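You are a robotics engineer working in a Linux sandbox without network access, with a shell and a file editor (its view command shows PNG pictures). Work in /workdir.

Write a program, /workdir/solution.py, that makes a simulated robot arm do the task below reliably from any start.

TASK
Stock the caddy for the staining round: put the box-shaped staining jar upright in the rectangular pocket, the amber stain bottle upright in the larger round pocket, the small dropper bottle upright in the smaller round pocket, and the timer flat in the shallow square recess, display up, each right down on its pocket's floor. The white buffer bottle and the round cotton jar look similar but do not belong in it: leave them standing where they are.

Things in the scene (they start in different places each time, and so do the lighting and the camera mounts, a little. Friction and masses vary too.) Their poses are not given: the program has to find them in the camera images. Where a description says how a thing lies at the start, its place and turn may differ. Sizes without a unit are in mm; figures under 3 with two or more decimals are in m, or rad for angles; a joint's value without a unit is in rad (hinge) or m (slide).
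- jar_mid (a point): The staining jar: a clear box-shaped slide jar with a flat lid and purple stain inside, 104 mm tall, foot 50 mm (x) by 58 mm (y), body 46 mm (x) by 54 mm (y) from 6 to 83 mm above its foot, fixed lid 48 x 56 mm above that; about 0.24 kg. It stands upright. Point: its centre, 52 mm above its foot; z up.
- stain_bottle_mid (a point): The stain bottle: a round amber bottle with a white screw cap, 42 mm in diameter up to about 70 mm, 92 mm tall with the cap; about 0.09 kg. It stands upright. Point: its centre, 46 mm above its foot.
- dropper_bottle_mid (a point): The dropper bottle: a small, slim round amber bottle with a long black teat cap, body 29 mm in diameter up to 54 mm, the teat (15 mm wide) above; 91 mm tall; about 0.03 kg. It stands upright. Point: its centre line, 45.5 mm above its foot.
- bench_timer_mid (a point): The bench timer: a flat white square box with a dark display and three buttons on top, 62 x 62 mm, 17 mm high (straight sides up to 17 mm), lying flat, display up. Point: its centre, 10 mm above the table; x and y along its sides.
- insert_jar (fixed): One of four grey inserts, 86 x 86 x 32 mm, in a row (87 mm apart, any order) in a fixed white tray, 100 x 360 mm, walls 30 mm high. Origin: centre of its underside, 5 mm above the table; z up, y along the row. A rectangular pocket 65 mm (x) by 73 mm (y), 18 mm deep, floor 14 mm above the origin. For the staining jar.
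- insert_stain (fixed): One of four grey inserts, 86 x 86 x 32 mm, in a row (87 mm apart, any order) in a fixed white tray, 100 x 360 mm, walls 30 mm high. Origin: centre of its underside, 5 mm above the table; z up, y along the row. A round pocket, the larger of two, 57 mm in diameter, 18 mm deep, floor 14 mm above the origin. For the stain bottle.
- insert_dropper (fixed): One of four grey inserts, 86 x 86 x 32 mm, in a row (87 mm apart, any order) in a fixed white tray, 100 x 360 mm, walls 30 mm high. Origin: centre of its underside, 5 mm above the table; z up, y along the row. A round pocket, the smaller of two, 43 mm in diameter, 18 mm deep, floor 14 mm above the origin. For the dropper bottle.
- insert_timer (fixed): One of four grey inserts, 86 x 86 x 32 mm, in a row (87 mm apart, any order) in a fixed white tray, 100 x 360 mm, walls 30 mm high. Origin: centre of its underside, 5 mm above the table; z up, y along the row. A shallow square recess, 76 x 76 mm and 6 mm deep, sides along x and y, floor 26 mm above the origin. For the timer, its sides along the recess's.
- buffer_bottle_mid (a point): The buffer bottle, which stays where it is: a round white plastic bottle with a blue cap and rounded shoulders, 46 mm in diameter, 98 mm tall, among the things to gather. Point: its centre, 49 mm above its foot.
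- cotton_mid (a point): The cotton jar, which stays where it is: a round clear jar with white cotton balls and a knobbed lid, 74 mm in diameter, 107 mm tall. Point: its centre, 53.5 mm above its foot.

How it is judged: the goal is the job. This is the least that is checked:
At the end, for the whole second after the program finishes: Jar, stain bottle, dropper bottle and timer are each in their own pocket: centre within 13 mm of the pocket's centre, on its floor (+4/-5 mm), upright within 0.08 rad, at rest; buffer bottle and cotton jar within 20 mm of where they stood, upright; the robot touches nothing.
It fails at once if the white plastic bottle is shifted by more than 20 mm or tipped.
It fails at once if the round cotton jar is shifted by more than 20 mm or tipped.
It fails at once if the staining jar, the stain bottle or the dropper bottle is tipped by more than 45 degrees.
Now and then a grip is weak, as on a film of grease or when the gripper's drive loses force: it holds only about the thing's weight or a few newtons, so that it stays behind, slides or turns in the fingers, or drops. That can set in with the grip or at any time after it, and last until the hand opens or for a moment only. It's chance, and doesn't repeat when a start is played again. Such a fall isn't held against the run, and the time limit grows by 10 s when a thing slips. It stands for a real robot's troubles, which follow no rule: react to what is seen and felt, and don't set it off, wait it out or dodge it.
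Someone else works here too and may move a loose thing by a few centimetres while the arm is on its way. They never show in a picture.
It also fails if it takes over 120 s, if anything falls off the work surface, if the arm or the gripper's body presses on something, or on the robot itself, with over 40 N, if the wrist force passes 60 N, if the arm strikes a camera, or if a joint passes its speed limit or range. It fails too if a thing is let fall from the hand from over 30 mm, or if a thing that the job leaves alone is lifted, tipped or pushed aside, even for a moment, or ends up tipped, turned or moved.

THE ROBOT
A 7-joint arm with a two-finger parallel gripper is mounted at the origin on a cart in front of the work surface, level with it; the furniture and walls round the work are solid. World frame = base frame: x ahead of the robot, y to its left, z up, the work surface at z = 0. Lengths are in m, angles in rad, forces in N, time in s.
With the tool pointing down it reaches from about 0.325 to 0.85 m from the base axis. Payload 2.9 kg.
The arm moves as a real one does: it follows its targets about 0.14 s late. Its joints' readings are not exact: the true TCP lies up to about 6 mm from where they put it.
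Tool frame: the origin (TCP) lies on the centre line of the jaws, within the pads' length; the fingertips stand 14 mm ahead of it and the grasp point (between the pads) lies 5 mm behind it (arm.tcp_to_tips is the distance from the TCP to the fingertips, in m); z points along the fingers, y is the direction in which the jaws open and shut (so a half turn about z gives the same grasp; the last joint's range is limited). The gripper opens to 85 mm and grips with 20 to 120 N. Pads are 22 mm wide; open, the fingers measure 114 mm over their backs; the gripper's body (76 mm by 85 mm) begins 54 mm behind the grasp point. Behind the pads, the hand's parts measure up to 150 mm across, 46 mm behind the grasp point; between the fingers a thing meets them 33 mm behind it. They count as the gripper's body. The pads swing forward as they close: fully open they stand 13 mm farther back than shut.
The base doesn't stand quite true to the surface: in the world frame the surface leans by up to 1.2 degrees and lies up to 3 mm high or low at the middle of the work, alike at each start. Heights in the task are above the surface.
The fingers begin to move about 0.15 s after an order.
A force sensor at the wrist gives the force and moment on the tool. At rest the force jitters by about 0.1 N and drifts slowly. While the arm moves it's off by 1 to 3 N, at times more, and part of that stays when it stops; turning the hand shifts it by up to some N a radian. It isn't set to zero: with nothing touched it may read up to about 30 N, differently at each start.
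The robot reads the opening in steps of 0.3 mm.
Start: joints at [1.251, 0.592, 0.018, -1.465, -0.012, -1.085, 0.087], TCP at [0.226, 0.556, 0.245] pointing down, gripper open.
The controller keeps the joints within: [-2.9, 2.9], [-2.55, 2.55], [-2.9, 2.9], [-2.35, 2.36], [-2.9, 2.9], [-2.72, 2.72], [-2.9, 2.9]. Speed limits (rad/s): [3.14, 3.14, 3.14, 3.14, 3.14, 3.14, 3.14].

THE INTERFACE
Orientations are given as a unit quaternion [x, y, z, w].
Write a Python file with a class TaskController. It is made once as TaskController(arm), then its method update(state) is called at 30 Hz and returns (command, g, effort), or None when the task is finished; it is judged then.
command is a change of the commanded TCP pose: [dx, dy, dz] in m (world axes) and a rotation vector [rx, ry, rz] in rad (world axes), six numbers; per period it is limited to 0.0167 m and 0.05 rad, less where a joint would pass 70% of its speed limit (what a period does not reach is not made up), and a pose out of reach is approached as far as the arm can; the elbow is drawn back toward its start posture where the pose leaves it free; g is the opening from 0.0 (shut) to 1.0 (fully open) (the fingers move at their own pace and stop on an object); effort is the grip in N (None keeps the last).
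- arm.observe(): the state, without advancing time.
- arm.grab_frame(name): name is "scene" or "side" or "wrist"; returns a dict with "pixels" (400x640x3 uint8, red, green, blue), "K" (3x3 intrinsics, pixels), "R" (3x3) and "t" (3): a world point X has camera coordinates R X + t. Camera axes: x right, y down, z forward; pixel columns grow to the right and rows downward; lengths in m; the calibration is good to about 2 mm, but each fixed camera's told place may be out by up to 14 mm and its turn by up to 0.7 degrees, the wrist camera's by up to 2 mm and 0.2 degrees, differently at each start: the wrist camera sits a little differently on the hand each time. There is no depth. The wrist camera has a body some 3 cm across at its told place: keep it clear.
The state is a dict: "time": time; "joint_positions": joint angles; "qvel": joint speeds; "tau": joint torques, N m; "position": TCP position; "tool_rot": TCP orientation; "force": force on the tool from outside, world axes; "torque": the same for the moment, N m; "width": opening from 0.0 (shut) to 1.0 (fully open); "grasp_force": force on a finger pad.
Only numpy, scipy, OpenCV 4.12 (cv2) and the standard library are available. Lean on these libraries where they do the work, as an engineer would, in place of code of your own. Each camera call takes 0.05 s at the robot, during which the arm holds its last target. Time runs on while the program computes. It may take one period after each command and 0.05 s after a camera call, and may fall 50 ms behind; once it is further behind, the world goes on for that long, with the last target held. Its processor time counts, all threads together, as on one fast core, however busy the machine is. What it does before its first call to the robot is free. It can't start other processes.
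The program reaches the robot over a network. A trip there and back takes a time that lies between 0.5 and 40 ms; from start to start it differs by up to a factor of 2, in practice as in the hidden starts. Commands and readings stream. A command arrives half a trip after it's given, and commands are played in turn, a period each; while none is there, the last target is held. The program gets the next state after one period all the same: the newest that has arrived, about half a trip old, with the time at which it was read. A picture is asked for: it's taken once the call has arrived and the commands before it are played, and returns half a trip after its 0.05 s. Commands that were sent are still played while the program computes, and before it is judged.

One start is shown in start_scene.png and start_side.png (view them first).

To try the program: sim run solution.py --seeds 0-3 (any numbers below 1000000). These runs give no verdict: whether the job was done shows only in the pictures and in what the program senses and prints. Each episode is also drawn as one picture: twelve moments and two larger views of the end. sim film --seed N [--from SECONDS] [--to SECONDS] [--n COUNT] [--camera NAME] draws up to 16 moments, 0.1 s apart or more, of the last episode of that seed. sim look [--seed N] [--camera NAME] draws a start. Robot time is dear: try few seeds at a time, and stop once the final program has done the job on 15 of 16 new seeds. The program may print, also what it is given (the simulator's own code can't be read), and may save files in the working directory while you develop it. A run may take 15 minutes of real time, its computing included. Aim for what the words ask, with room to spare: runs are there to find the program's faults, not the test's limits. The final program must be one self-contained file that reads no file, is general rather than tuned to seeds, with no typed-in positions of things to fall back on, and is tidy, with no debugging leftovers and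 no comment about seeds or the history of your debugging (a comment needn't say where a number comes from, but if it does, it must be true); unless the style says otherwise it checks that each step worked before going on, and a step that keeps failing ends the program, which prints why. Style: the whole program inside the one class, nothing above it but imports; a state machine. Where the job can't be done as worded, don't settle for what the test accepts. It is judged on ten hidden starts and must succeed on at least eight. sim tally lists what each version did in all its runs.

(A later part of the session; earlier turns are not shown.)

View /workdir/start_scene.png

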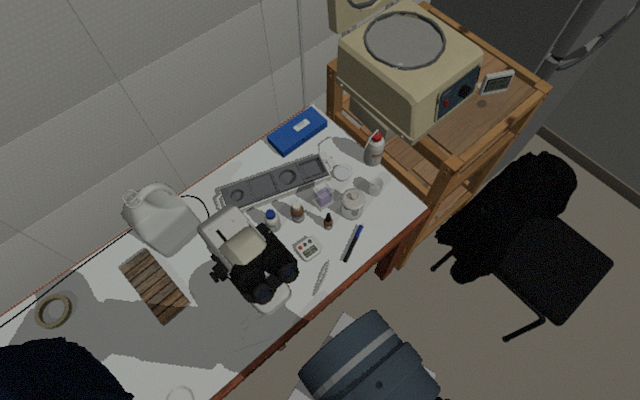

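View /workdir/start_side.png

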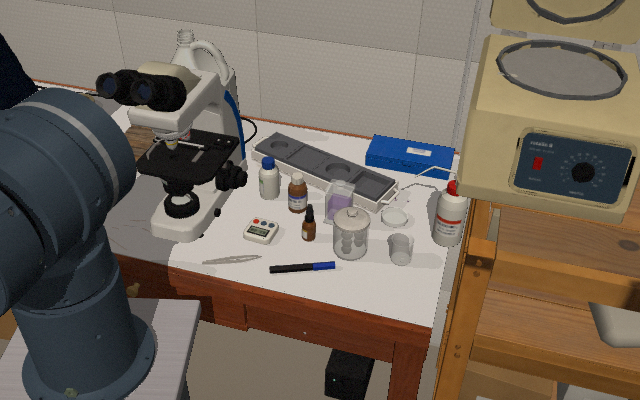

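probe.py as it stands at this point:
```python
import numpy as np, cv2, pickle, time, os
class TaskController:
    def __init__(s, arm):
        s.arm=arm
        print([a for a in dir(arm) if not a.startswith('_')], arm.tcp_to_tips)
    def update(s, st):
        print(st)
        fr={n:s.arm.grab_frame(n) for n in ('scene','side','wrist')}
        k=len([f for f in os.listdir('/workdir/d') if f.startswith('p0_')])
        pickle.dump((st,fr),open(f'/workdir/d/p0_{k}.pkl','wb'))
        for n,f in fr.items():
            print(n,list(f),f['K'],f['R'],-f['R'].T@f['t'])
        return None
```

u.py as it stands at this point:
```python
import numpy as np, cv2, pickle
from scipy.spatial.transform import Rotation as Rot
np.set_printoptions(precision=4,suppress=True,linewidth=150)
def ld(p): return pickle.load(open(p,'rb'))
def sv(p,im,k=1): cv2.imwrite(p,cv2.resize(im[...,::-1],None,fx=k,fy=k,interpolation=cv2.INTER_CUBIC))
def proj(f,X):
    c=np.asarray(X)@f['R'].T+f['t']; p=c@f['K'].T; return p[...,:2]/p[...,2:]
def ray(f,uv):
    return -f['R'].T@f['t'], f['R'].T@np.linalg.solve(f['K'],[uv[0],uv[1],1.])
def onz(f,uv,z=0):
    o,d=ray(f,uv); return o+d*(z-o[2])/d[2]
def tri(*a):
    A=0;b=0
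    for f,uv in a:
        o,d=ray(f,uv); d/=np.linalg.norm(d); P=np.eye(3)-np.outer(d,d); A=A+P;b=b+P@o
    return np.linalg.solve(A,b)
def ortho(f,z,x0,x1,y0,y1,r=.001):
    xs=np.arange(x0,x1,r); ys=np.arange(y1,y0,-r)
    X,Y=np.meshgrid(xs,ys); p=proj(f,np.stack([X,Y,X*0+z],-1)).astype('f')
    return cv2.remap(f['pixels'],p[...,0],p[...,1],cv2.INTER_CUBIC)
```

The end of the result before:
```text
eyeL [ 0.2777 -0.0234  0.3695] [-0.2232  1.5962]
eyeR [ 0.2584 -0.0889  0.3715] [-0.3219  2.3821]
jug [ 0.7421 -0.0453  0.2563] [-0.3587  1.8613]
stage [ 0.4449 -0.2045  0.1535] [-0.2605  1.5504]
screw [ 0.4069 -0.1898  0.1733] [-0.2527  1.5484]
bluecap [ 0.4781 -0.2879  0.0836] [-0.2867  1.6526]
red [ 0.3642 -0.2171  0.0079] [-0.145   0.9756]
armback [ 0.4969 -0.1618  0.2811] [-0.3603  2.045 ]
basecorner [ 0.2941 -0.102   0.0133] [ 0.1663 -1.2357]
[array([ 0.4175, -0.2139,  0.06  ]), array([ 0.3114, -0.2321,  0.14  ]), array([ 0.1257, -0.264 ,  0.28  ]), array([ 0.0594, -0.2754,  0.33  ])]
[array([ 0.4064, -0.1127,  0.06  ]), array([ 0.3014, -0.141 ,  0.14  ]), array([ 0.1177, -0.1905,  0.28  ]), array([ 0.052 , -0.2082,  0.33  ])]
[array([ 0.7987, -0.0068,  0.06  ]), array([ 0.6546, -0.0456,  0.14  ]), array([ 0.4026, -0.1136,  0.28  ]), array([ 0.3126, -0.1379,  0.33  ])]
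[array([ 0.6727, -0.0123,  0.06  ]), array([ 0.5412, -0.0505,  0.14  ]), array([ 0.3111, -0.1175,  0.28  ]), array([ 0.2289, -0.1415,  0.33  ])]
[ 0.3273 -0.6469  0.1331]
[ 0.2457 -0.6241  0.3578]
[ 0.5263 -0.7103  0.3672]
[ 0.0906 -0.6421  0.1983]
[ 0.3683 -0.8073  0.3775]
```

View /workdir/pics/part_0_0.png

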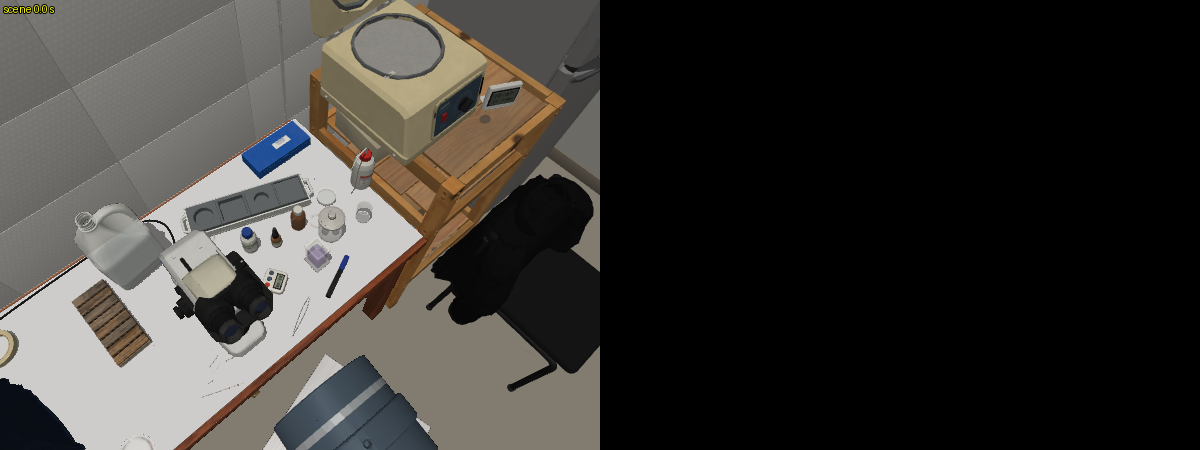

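```bash
cd /workdir; cat > probe.py <<'E'
import numpy as np, cv2, pickle, time, os
from scipy.spatial.transform import Rotation as Rot
class TaskController:
    def __init__(s, arm):
        s.arm=arm; s.gen=None; s.g=1.; s.log=[]; s.fr=[]
    def update(s, st):
        s.st=st
        if s.gen is None:
            s.p=st['position'].copy(); s.R=Rot.from_quat(st['tool_rot']); m=s.R.as_matrix(); s.yaw=np.arctan2(m[1,0],m[0,0]); s.gen=s.run()
        s.log.append((st,s.p.copy()))
        return next(s.gen,None)
    def to(s,p,yaw):
        R=Rot.from_euler('z',yaw)*Rot.from_euler('x',np.pi)
        d=np.r_[p-s.p,(R*s.R.inv()).as_rotvec()]; s.p=p.copy(); s.R=R; s.yaw=yaw
        return d,s.g,None
    def move(s,p,yaw,v=.25,arc=False):
        p0=s.p.copy(); y0=s.yaw; p=np.array(p,float)
        n=int(30*max(1.5*np.linalg.norm(p-p0)/v,1.5*abs(yaw-y0)/1.2,.5))
        for i in range(1,n+1):
            u=i/n; u=u*u*(3-2*u); q=p0+u*(p-p0)
            if arc:
                a=(1-u)*np.arctan2(p0[1],p0[0])+u*np.arctan2(p[1],p[0]); r=(1-u)*np.hypot(*p0[:2])+u*np.hypot(*p[:2]); q[:2]=r*np.cos(a),r*np.sin(a)
            yield s.to(q,y0+u*(yaw-y0))
    def snap(s,names=('wrist',)):
        for i in range(12): yield np.zeros(6),s.g,None
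        s.fr.append((s.st,{n:s.arm.grab_frame(n) for n in names}))
        print(s.st['time'],s.st['position']-s.p,s.st['joint_positions'].round(2),s.st['force'].round(1))
    def run(s):
        A=('wrist','scene','side')
        yield from s.snap(A)
        yield from s.move([s.p[0],s.p[1],.48],s.yaw)
        yield from s.move([.42,-.16,.48],-.3,arc=True,v=.35)
        yield from s.snap(A)
        yield from s.move([.40,-.38,.48],-.7)
        yield from s.snap(A)
        yield from s.move([.40,-.38,.30],-.7)
        yield from s.snap(A)
        for p,y in [([.34,-.34,.22],-.7),([.38,-.28,.22],-.7),([.34,-.44,.22],-.7),([.46,-.46,.2],-.6),([.52,-.38,.2],-.6),([.57,-.31,.2],-.6),([.52,-.38,.12],-.6),([.40,-.33,.15],-.6),([.40,-.33,.22],1.)]:
            yield from s.move(p,y)
            yield from s.snap(A)
        k=len([f for f in os.listdir('/workdir/d') if f.startswith('p1_')])
        pickle.dump((s.fr,s.log),open(f'/workdir/d/p1_{k}.pkl','wb'))
E
sim run probe.py --seeds 0
```

```text
seed 0: ran (23.42 s)
  peaks (forces smoothed over 0.04 s; joint_speed as a share of its limit): {'wrist_N': 2.54, 'joint_speed': 0.35}
  printed:
    0.3917 [2.07080203e-04 7.73969212e-05 2.75040288e-04] [ 1.25  0.6   0.02 -1.47 -0.01 -1.08  0.09] [ 2.5  4.9 -7.8]
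    5.5583 [0.00265898 0.00441021 0.00840501] [-0.    0.25 -0.32 -1.36  0.08 -1.54 -0.02] [ 4.1  3.4 -7.8]
    7.45 [0.00495279 0.00371857 0.00695915] [-0.54  0.44 -0.21 -1.09  0.09 -1.61 -0.03] [ 3.7  2.9 -7.8]
    9.1167 [0.00413438 0.00552657 0.00979809] [-0.56  0.49 -0.16 -1.49  0.08 -1.16 -0.03] [ 3.5  2.3 -7.7]
    10.3417 [0.00273856 0.00271602 0.00829212] [-0.54  0.46 -0.19 -1.79  0.1  -0.88 -0.07] [ 3.9  2.5 -8. ]
    11.4417 [0.00289176 0.00441059 0.00850956] [-0.39  0.44 -0.17 -1.82  0.09 -0.87  0.09] [ 3.7  2.4 -8.4]
    13.0 [0.00345439 0.00439453 0.00924779] [-0.75  0.55 -0.1  -1.61  0.07 -0.97 -0.17] [ 4.   2.6 -7.9]
    14.3333 [0.00118982 0.0035611  0.00534075] [-0.72  0.71  0.02 -1.35 -0.02 -1.06 -0.09] [ 4.   2.9 -7.4]
    15.5333 [0.00285228 0.00448718 0.00890757] [-0.57  0.7   0.03 -1.38 -0.03 -1.05  0.07] [ 3.6  2.6 -7.9]
    16.625 [0.00319722 0.00253245 0.01172885] [-0.44  0.7   0.04 -1.37 -0.04 -1.06  0.21] [ 4.2  3.1 -7.8]
    17.925 [0.00389838 0.00440259 0.00809542] [-0.57  0.79  0.04 -1.44 -0.04 -0.89  0.08] [ 3.8  3.2 -7.7]
    19.3167 [0.0027879  0.00310867 0.00870125] [-0.55  0.58 -0.06 -1.79  0.05 -0.75 -0.03] [ 3.6  2.9 -8.3]
    21.9167 [0.00239428 0.00275595 0.01043999] [-0.73  0.42  0.18 -1.8  -0.07 -0.93 -1.53] [ 3.   5.4 -7.1]
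seed 0 drawn, picture: /workdir/pics/film_2_0.png
1 run
```

```bash
cd /workdir; python3 -c "
from u import *
fr,log=ld('d/p1_0.pkl')
I=[f['wrist']['pixels'] for s,f in fr[1:]]
sv('a.png',np.vstack([np.hstack(I[i:i+3]) for i in range(0,12,3)]))
for s,p in log[:60:2]+log[240:330:2]: print(round(s['time'],3),(s['position']-p)*1000,s['force'].round(1),(Rot.from_quat(s['tool_rot']).as_matrix()[:,2]))
for s,f in fr:
  f=f['wrist'];R=Rot.from_quat(s['tool_rot']).as_matrix();print(R.T@(-f['R'].T@f['t']-s['position']),R[:,2])
"; python3 -c "import matplotlib"
```

View /workdir/a.png

View /workdir/pics/film_2_0.png

```text
0.0 [0. 0. 0.] [ 2.6  5.  -8.4] [-0.0071 -0.0154 -0.9999]
0.058 [0.3809 0.1042 0.4463] [ 3.5  5.  -7.5] [-0.0065 -0.0147 -0.9999]
0.125 [-0.1204  0.2559  0.2949] [ 2.4  5.1 -7.8] [-0.0069 -0.0148 -0.9999]
0.192 [0.1404 0.0436 0.1762] [ 2.7  5.3 -8. ] [-0.0068 -0.0151 -0.9999]
0.258 [0.2017 0.1663 0.4122] [ 2.7  5.3 -7.8] [-0.0066 -0.0147 -0.9999]
0.325 [-0.0504  0.1775  0.2229] [ 2.3  5.2 -7.9] [-0.0069 -0.015  -0.9999]
0.392 [0.2071 0.0774 0.275 ] [ 2.5  4.9 -7.8] [-0.0067 -0.0149 -0.9999]
0.658 [ 0.0393  0.1819 -1.2379] [ 2.4  5.1 -7.9] [-0.0068 -0.0148 -0.9999]
0.725 [ 0.1991  0.4989 -5.8162] [ 2.4  4.9 -8.1] [-0.0063 -0.0131 -0.9999]
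0.792 [  0.9865   0.9432 -11.9009] [ 2.   5.6 -9.9] [-0.0036 -0.0066 -1.    ]
0.858 [  2.5845   1.5941 -15.7399] [ 3.7  4.1 -8.2] [ 0.0007  0.0017 -1.    ]
0.925 [  2.5989   1.9921 -20.1454] [ 2.6  4.9 -9.7] [ 0.0034  0.0092 -1.    ]
0.992 [  1.9437   0.5581 -23.2268] [ 2.   5.2 -9.6] [ 0.003   0.0076 -1.    ]
1.058 [  2.744    0.9673 -24.206 ] [ 2.8  6.  -7.8] [ 0.0048  0.0107 -0.9999]
1.125 [  2.6576   1.6324 -26.3506] [ 2.4  6.1 -8.3] [ 0.0056  0.0133 -0.9999]
1.192 [  2.3681   1.3041 -28.5865] [ 3.4  4.7 -8.4] [ 0.0054  0.0132 -0.9999]
1.258 [  0.7024   1.8898 -30.3589] [ 2.1  5.  -8.4] [ 0.0046  0.0133 -0.9999]
1.325 [ -0.7918   2.8152 -31.3736] [ 1.   5.7 -8.6] [ 0.0044  0.0139 -0.9999]
1.392 [ -0.7335   2.9557 -31.5393] [ 2.7  6.2 -8.4] [ 0.0047  0.0143 -0.9999]
1.458 [ -0.7393   3.0815 -31.0698] [ 2.6  4.9 -8.8] [ 0.0048  0.0146 -0.9999]
1.525 [ -0.7506   3.2398 -29.9405] [ 1.9  6.  -7.5] [ 0.0049  0.0151 -0.9999]
1.592 [ -0.7615   3.3881 -28.1995] [ 2.2  6.2 -7.2] [ 0.005   0.0154 -0.9999]
1.658 [ -0.7585   3.507  -25.817 ] [ 3.2  5.  -6.9] [ 0.0051  0.0157 -0.9999]
1.725 [ -0.7567   3.633  -22.7939] [ 3.3  6.1 -8.1] [ 0.0052  0.016  -0.9999]
1.792 [ -0.7357   3.753  -19.1502] [ 1.5  5.6 -8.1] [ 0.0053  0.0163 -0.9999]
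1.858 [ -0.7199   3.8586 -14.8625] [ 3.6  4.1 -7.8] [ 0.0054  0.0165 -0.9998]
1.925 [-0.6978  3.9696 -9.9329] [ 3.8  5.5 -7.4] [ 0.0055  0.0167 -0.9998]
1.992 [-0.6598  4.065  -4.3743] [ 2.9  5.6 -7.2] [ 0.0056  0.0168 -0.9998]
2.058 [-0.7957  4.2584  1.5729] [ 2.7  5.2 -7.3] [ 0.0058  0.0166 -0.9998]
2.125 [-2.3504  5.5813  5.6007] [ 2.   5.3 -7.2] [ 0.0064  0.0165 -0.9998]
8.583 [-4.1747  0.1504 39.2151] [ 3.8  2.7 -9.4] [ 0.0097 -0.0174 -0.9998]
8.65 [-3.9666  0.4425 32.8434] [ 3.5  0.3 -9.6] [ 0.009  -0.0171 -0.9998]
8.717 [-3.2644  1.2525 25.074 ] [ 4.   2.4 -7.4] [ 0.0084 -0.0163 -0.9998]
8.783 [-2.0698  2.0264 18.2116] [ 5.   2.9 -8.7] [ 0.0095 -0.0155 -0.9998]
8.85 [-0.3678  2.7613 14.0732] [ 3.2  3.  -9.1] [ 0.0109 -0.0147 -0.9998]
8.917 [ 1.217   3.4953 12.1899] [ 3.5  2.7 -7.8] [ 0.0119 -0.014  -0.9998]
8.983 [ 2.6939  4.2924 11.3717] [ 3.6  2.3 -7.4] [ 0.0133 -0.0135 -0.9998]
9.05 [ 3.9163  5.2312 10.6455] [ 3.7  2.5 -7.7] [ 0.0144 -0.0123 -0.9998]
9.117 [4.1344 5.5266 9.7981] [ 3.5  2.3 -7.7] [ 0.0147 -0.0109 -0.9998]
9.375 [ 5.2928  3.7332 10.7377] [ 3.9  2.7 -7.6] [ 0.0139 -0.0092 -0.9999]
9.442 [ 9.901  -0.1252 17.0837] [ 3.9  2.6 -6.5] [ 0.0137 -0.0105 -0.9999]
9.508 [15.7773 -4.3071 23.5964] [ 4.   2.5 -6.7] [ 0.0134 -0.0111 -0.9998]
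9.575 [20.2776 -7.5805 27.1783] [ 5.3  2.1 -7.2] [ 0.0104 -0.0094 -0.9999]
9.642 [22.7003 -9.6312 28.2243] [ 6.7  1.2 -7.3] [ 0.0057 -0.0066 -1.    ]
9.708 [ 22.4187 -11.4692  29.1608] [ 3.5  2.4 -8.6] [ 0.0021 -0.0077 -1.    ]
9.775 [ 20.7101 -11.5807  28.6789] [ 3.9  2.9 -7.9] [ 0.0015 -0.0086 -1.    ]
9.842 [17.725  -9.4113 25.4548] [ 3.5  3.4 -7.4] [ 0.0017 -0.0079 -1.    ]
9.908 [12.8384 -5.986  19.6501] [ 2.9  3.9 -9.4] [ 0.0015 -0.0075 -1.    ]
9.975 [ 6.4465 -1.5741 11.6945] [ 1.6  3.9 -9.1] [ 0.0006 -0.0066 -1.    ]
10.042 [2.0573 1.5434 6.2672] [ 2.9  4.  -9.4] [-0.0002 -0.0056 -1.    ]
10.108 [0.9121 2.7267 4.7562] [ 3.4  3.1 -8.6] [ 0.0016 -0.006  -1.    ]
10.175 [1.7551 2.4709 5.8262] [ 3.8  3.2 -7.8] [ 0.0057 -0.0087 -0.9999]
10.242 [2.5875 2.3251 7.1294] [ 3.4  3.  -7.5] [ 0.0092 -0.011  -0.9999]
10.308 [2.8276 2.5786 8.0222] [ 3.9  2.3 -8. ] [ 0.0111 -0.012  -0.9999]
10.575 [1.6075 2.4655 8.7063] [ 3.7  2.7 -7.9] [ 0.0121 -0.0123 -0.9999]
10.642 [-2.0935 -2.9876  8.6604] [ 3.8  2.4 -8. ] [ 0.0121 -0.0123 -0.9999]
10.708 [ -7.9151 -11.2242   8.3999] [ 3.3  1.1 -7.3] [ 0.0115 -0.0122 -0.9999]
10.775 [-12.6707 -17.8908   8.1509] [ 2.2  0.7 -7.5] [ 0.0114 -0.0116 -0.9999]
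10.842 [-15.0653 -21.3799   8.3523] [ 3.   1.  -9.1] [ 0.0123 -0.0112 -0.9999]
10.908 [-14.9998 -21.2309   8.613 ] [ 4.9  1.3 -8. ] [ 0.0135 -0.0107 -0.9999]
10.975 [-11.9764 -16.992    8.8309] [ 4.   2.  -7.5] [ 0.0151 -0.0096 -0.9998]
11.042 [-6.1555 -8.5123  8.8562] [ 5.   2.7 -7.5] [ 0.0166 -0.0082 -0.9998]
11.108 [-0.6301 -0.244   8.9386] [ 4.5  3.  -8.4] [ 0.0168 -0.0079 -0.9998]
11.175 [2.0375 3.3675 9.0736] [ 3.6  3.7 -8.1] [ 0.0158 -0.0094 -0.9998]
11.242 [2.481  4.0104 8.9089] [ 3.9  3.  -8.1] [ 0.0146 -0.0103 -0.9998]
11.308 [2.3357 3.8553 8.784 ] [ 3.4  2.3 -8.1] [ 0.0137 -0.0109 -0.9998]
11.375 [2.6201 4.143  8.6978] [ 3.7  2.4 -8. ] [ 0.0133 -0.011  -0.9999]
11.442 [2.8918 4.4106 8.5096] [ 3.7  2.4 -8.4] [ 0.013  -0.011  -0.9999]
11.7 [3.8473 7.1036 8.2449] [ 3.7  2.7 -8. ] [ 0.0121 -0.0111 -0.9999]
11.767 [ 5.4204 13.2357  8.2168] [ 3.7  2.7 -7.9] [ 0.0121 -0.011  -0.9999]
11.833 [ 7.2876 21.4891  8.1565] [ 4.2  3.3 -7.9] [ 0.0126 -0.0105 -0.9999]
11.9 [ 7.1545 29.0367  7.9648] [ 4.3  3.4 -8.5] [ 0.0125 -0.0101 -0.9999]
11.967 [ 8.7364 33.6683  9.5809] [ 3.9  3.3 -8.8] [ 0.0178 -0.0133 -0.9998]
12.033 [12.1915 35.5129 11.8827] [ 3.9  1.7 -8.3] [ 0.0261 -0.0197 -0.9995]
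12.1 [13.4062 37.9139 12.2726] [ 4.2  3.1 -8.5] [ 0.0271 -0.021  -0.9994]
[ 0.0677 -0.0033 -0.1274] [-0.0067 -0.0149 -0.9999]
[ 0.0677 -0.0033 -0.1274] [ 0.0162 -0.0039 -0.9999]
[ 0.0679 -0.0033 -0.1273] [ 0.0132 -0.0107 -0.9999]
[ 0.0677 -0.0032 -0.1272] [ 0.0147 -0.0109 -0.9998]
[ 0.0676 -0.0033 -0.1275] [ 0.0115 -0.0122 -0.9999]
[ 0.0677 -0.0034 -0.1274] [ 0.013  -0.011  -0.9999]
[ 0.0677 -0.0033 -0.1274] [ 0.0144 -0.0133 -0.9998]
[ 0.0678 -0.0034 -0.1275] [ 0.0098 -0.0071 -0.9999]
[ 0.0677 -0.0032 -0.1274] [ 0.0125 -0.0101 -0.9999]
[ 0.0677 -0.0032 -0.1271] [ 0.0199 -0.0136 -0.9997]
[ 0.0677 -0.0033 -0.1275] [ 0.0132 -0.0103 -0.9999]
[ 0.0676 -0.0034 -0.1274] [ 0.0144 -0.0106 -0.9998]
[ 0.0678 -0.0033 -0.1276] [ 0.0133  0.0097 -0.9999]
Traceback (most recent call last):
  File "<string>", line 1, in <module>
    import matplotlib
ModuleNotFoundError: No module named 'matplotlib'
```

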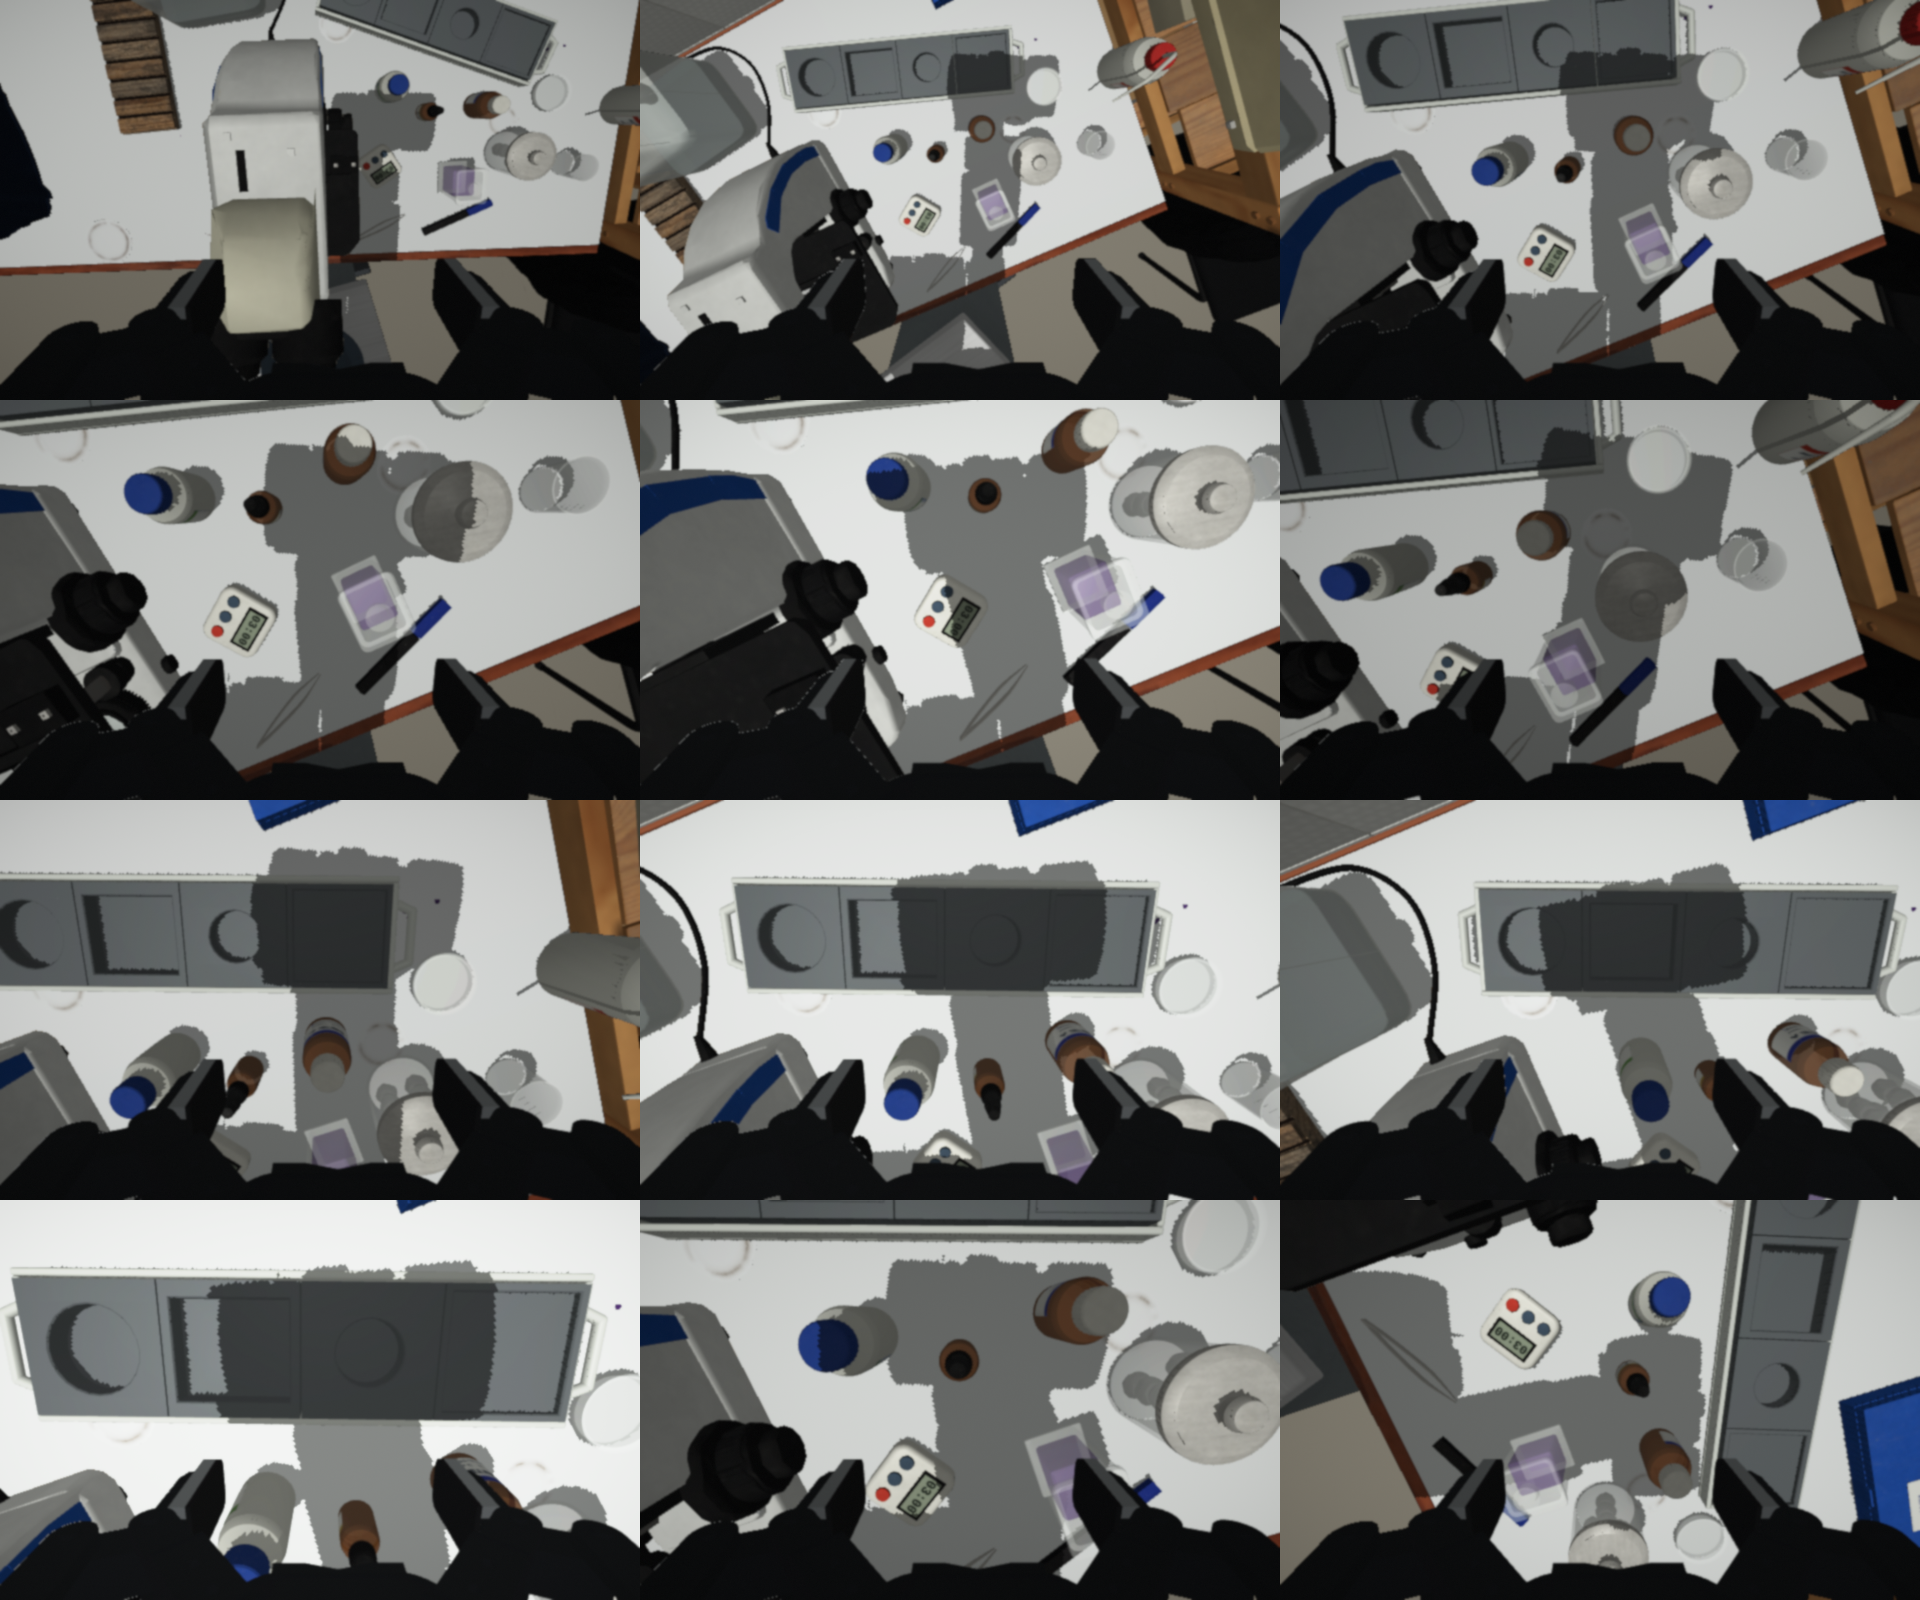

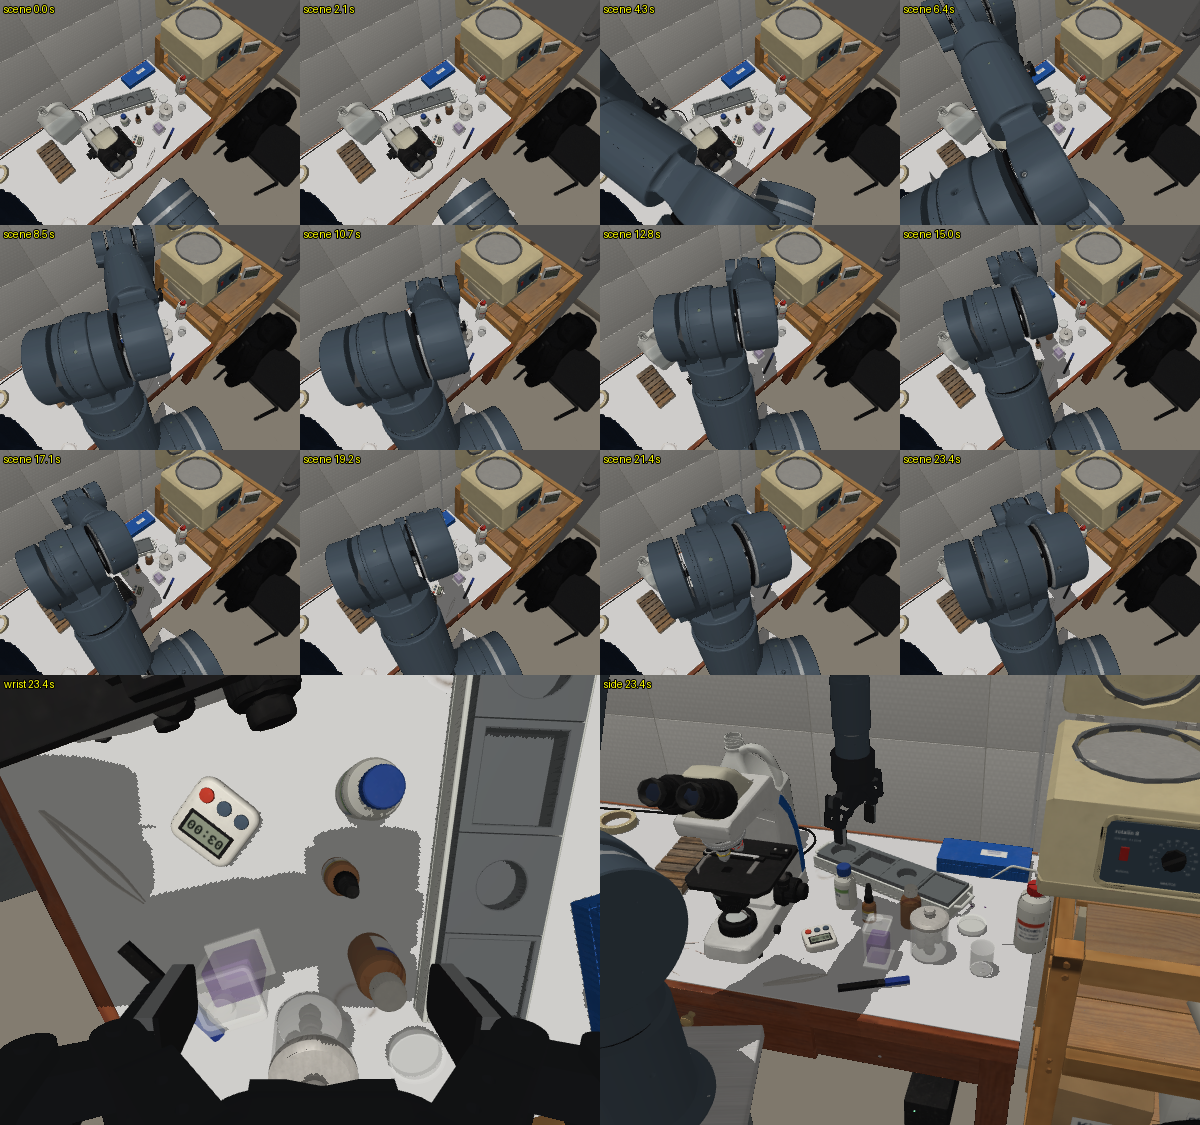

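```bash
cd /workdir; cat > k.py <<'E'
from u import *
fr,log=ld('d/p1_0.pkl')
A=[];b=[]
for s,p in log[::5]:
    q=s['joint_positions'];R=Rot.identity();cols=[]
    Rs=[]
    for qi,ax in zip(q,['z','y','z','-y','z','-y','z']):
        R=R*Rot.from_euler(ax[-1],-qi if ax[0]=='-' else qi);Rs.append(R.as_matrix())
    A.append(np.c_[Rs[0][:,2],Rs[2][:,2],Rs[4][:,2],Rs[6][:,2],Rs[2][:,0],Rs[4][:,0]]);b.append(s['position'])
A=np.vstack(A);b=np.hstack(b);x=np.linalg.lstsq(A,b,rcond=None)[0];print(x,np.abs(A@x-b).max())
el=(A[:,:2]@x[:2]).reshape(-1,3);print(el[:,2].max(),np.linalg.norm(el-[.064,.055,1.17],axis=1).min())
f=lambda i:fr[i][1]['wrist']
o=[ortho(f(i),z,.2,.7,-.55,-.05,.0007) for i,z in ((1,.16),(3,.16),(12,.16),(1,.06),(3,.06),(12,.06))]
sv('a.png',(255*(np.vstack([np.hstack(o[:3]),np.hstack(o[3:])])/255)**.5).astype('u1'))
sv('b.png',(255*(np.vstack([np.hstack([f(4)['pixels'][:300,100:500],f(5)['pixels'][:300,150:550]]),np.hstack([f(11)['pixels'][40:340,150:550],f(12)['pixels'][60:360,100:500]])])/255)**.7).astype('u1'),2.4)
E
python3 k.py
```

View /workdir/a.png

View /workdir/b.png

```text
[-0.1949  0.4491  0.3733 -0.2206  0.0019 -0.0302] 0.0614384374854581
0.2412278342492135 0.9314698789879337
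```

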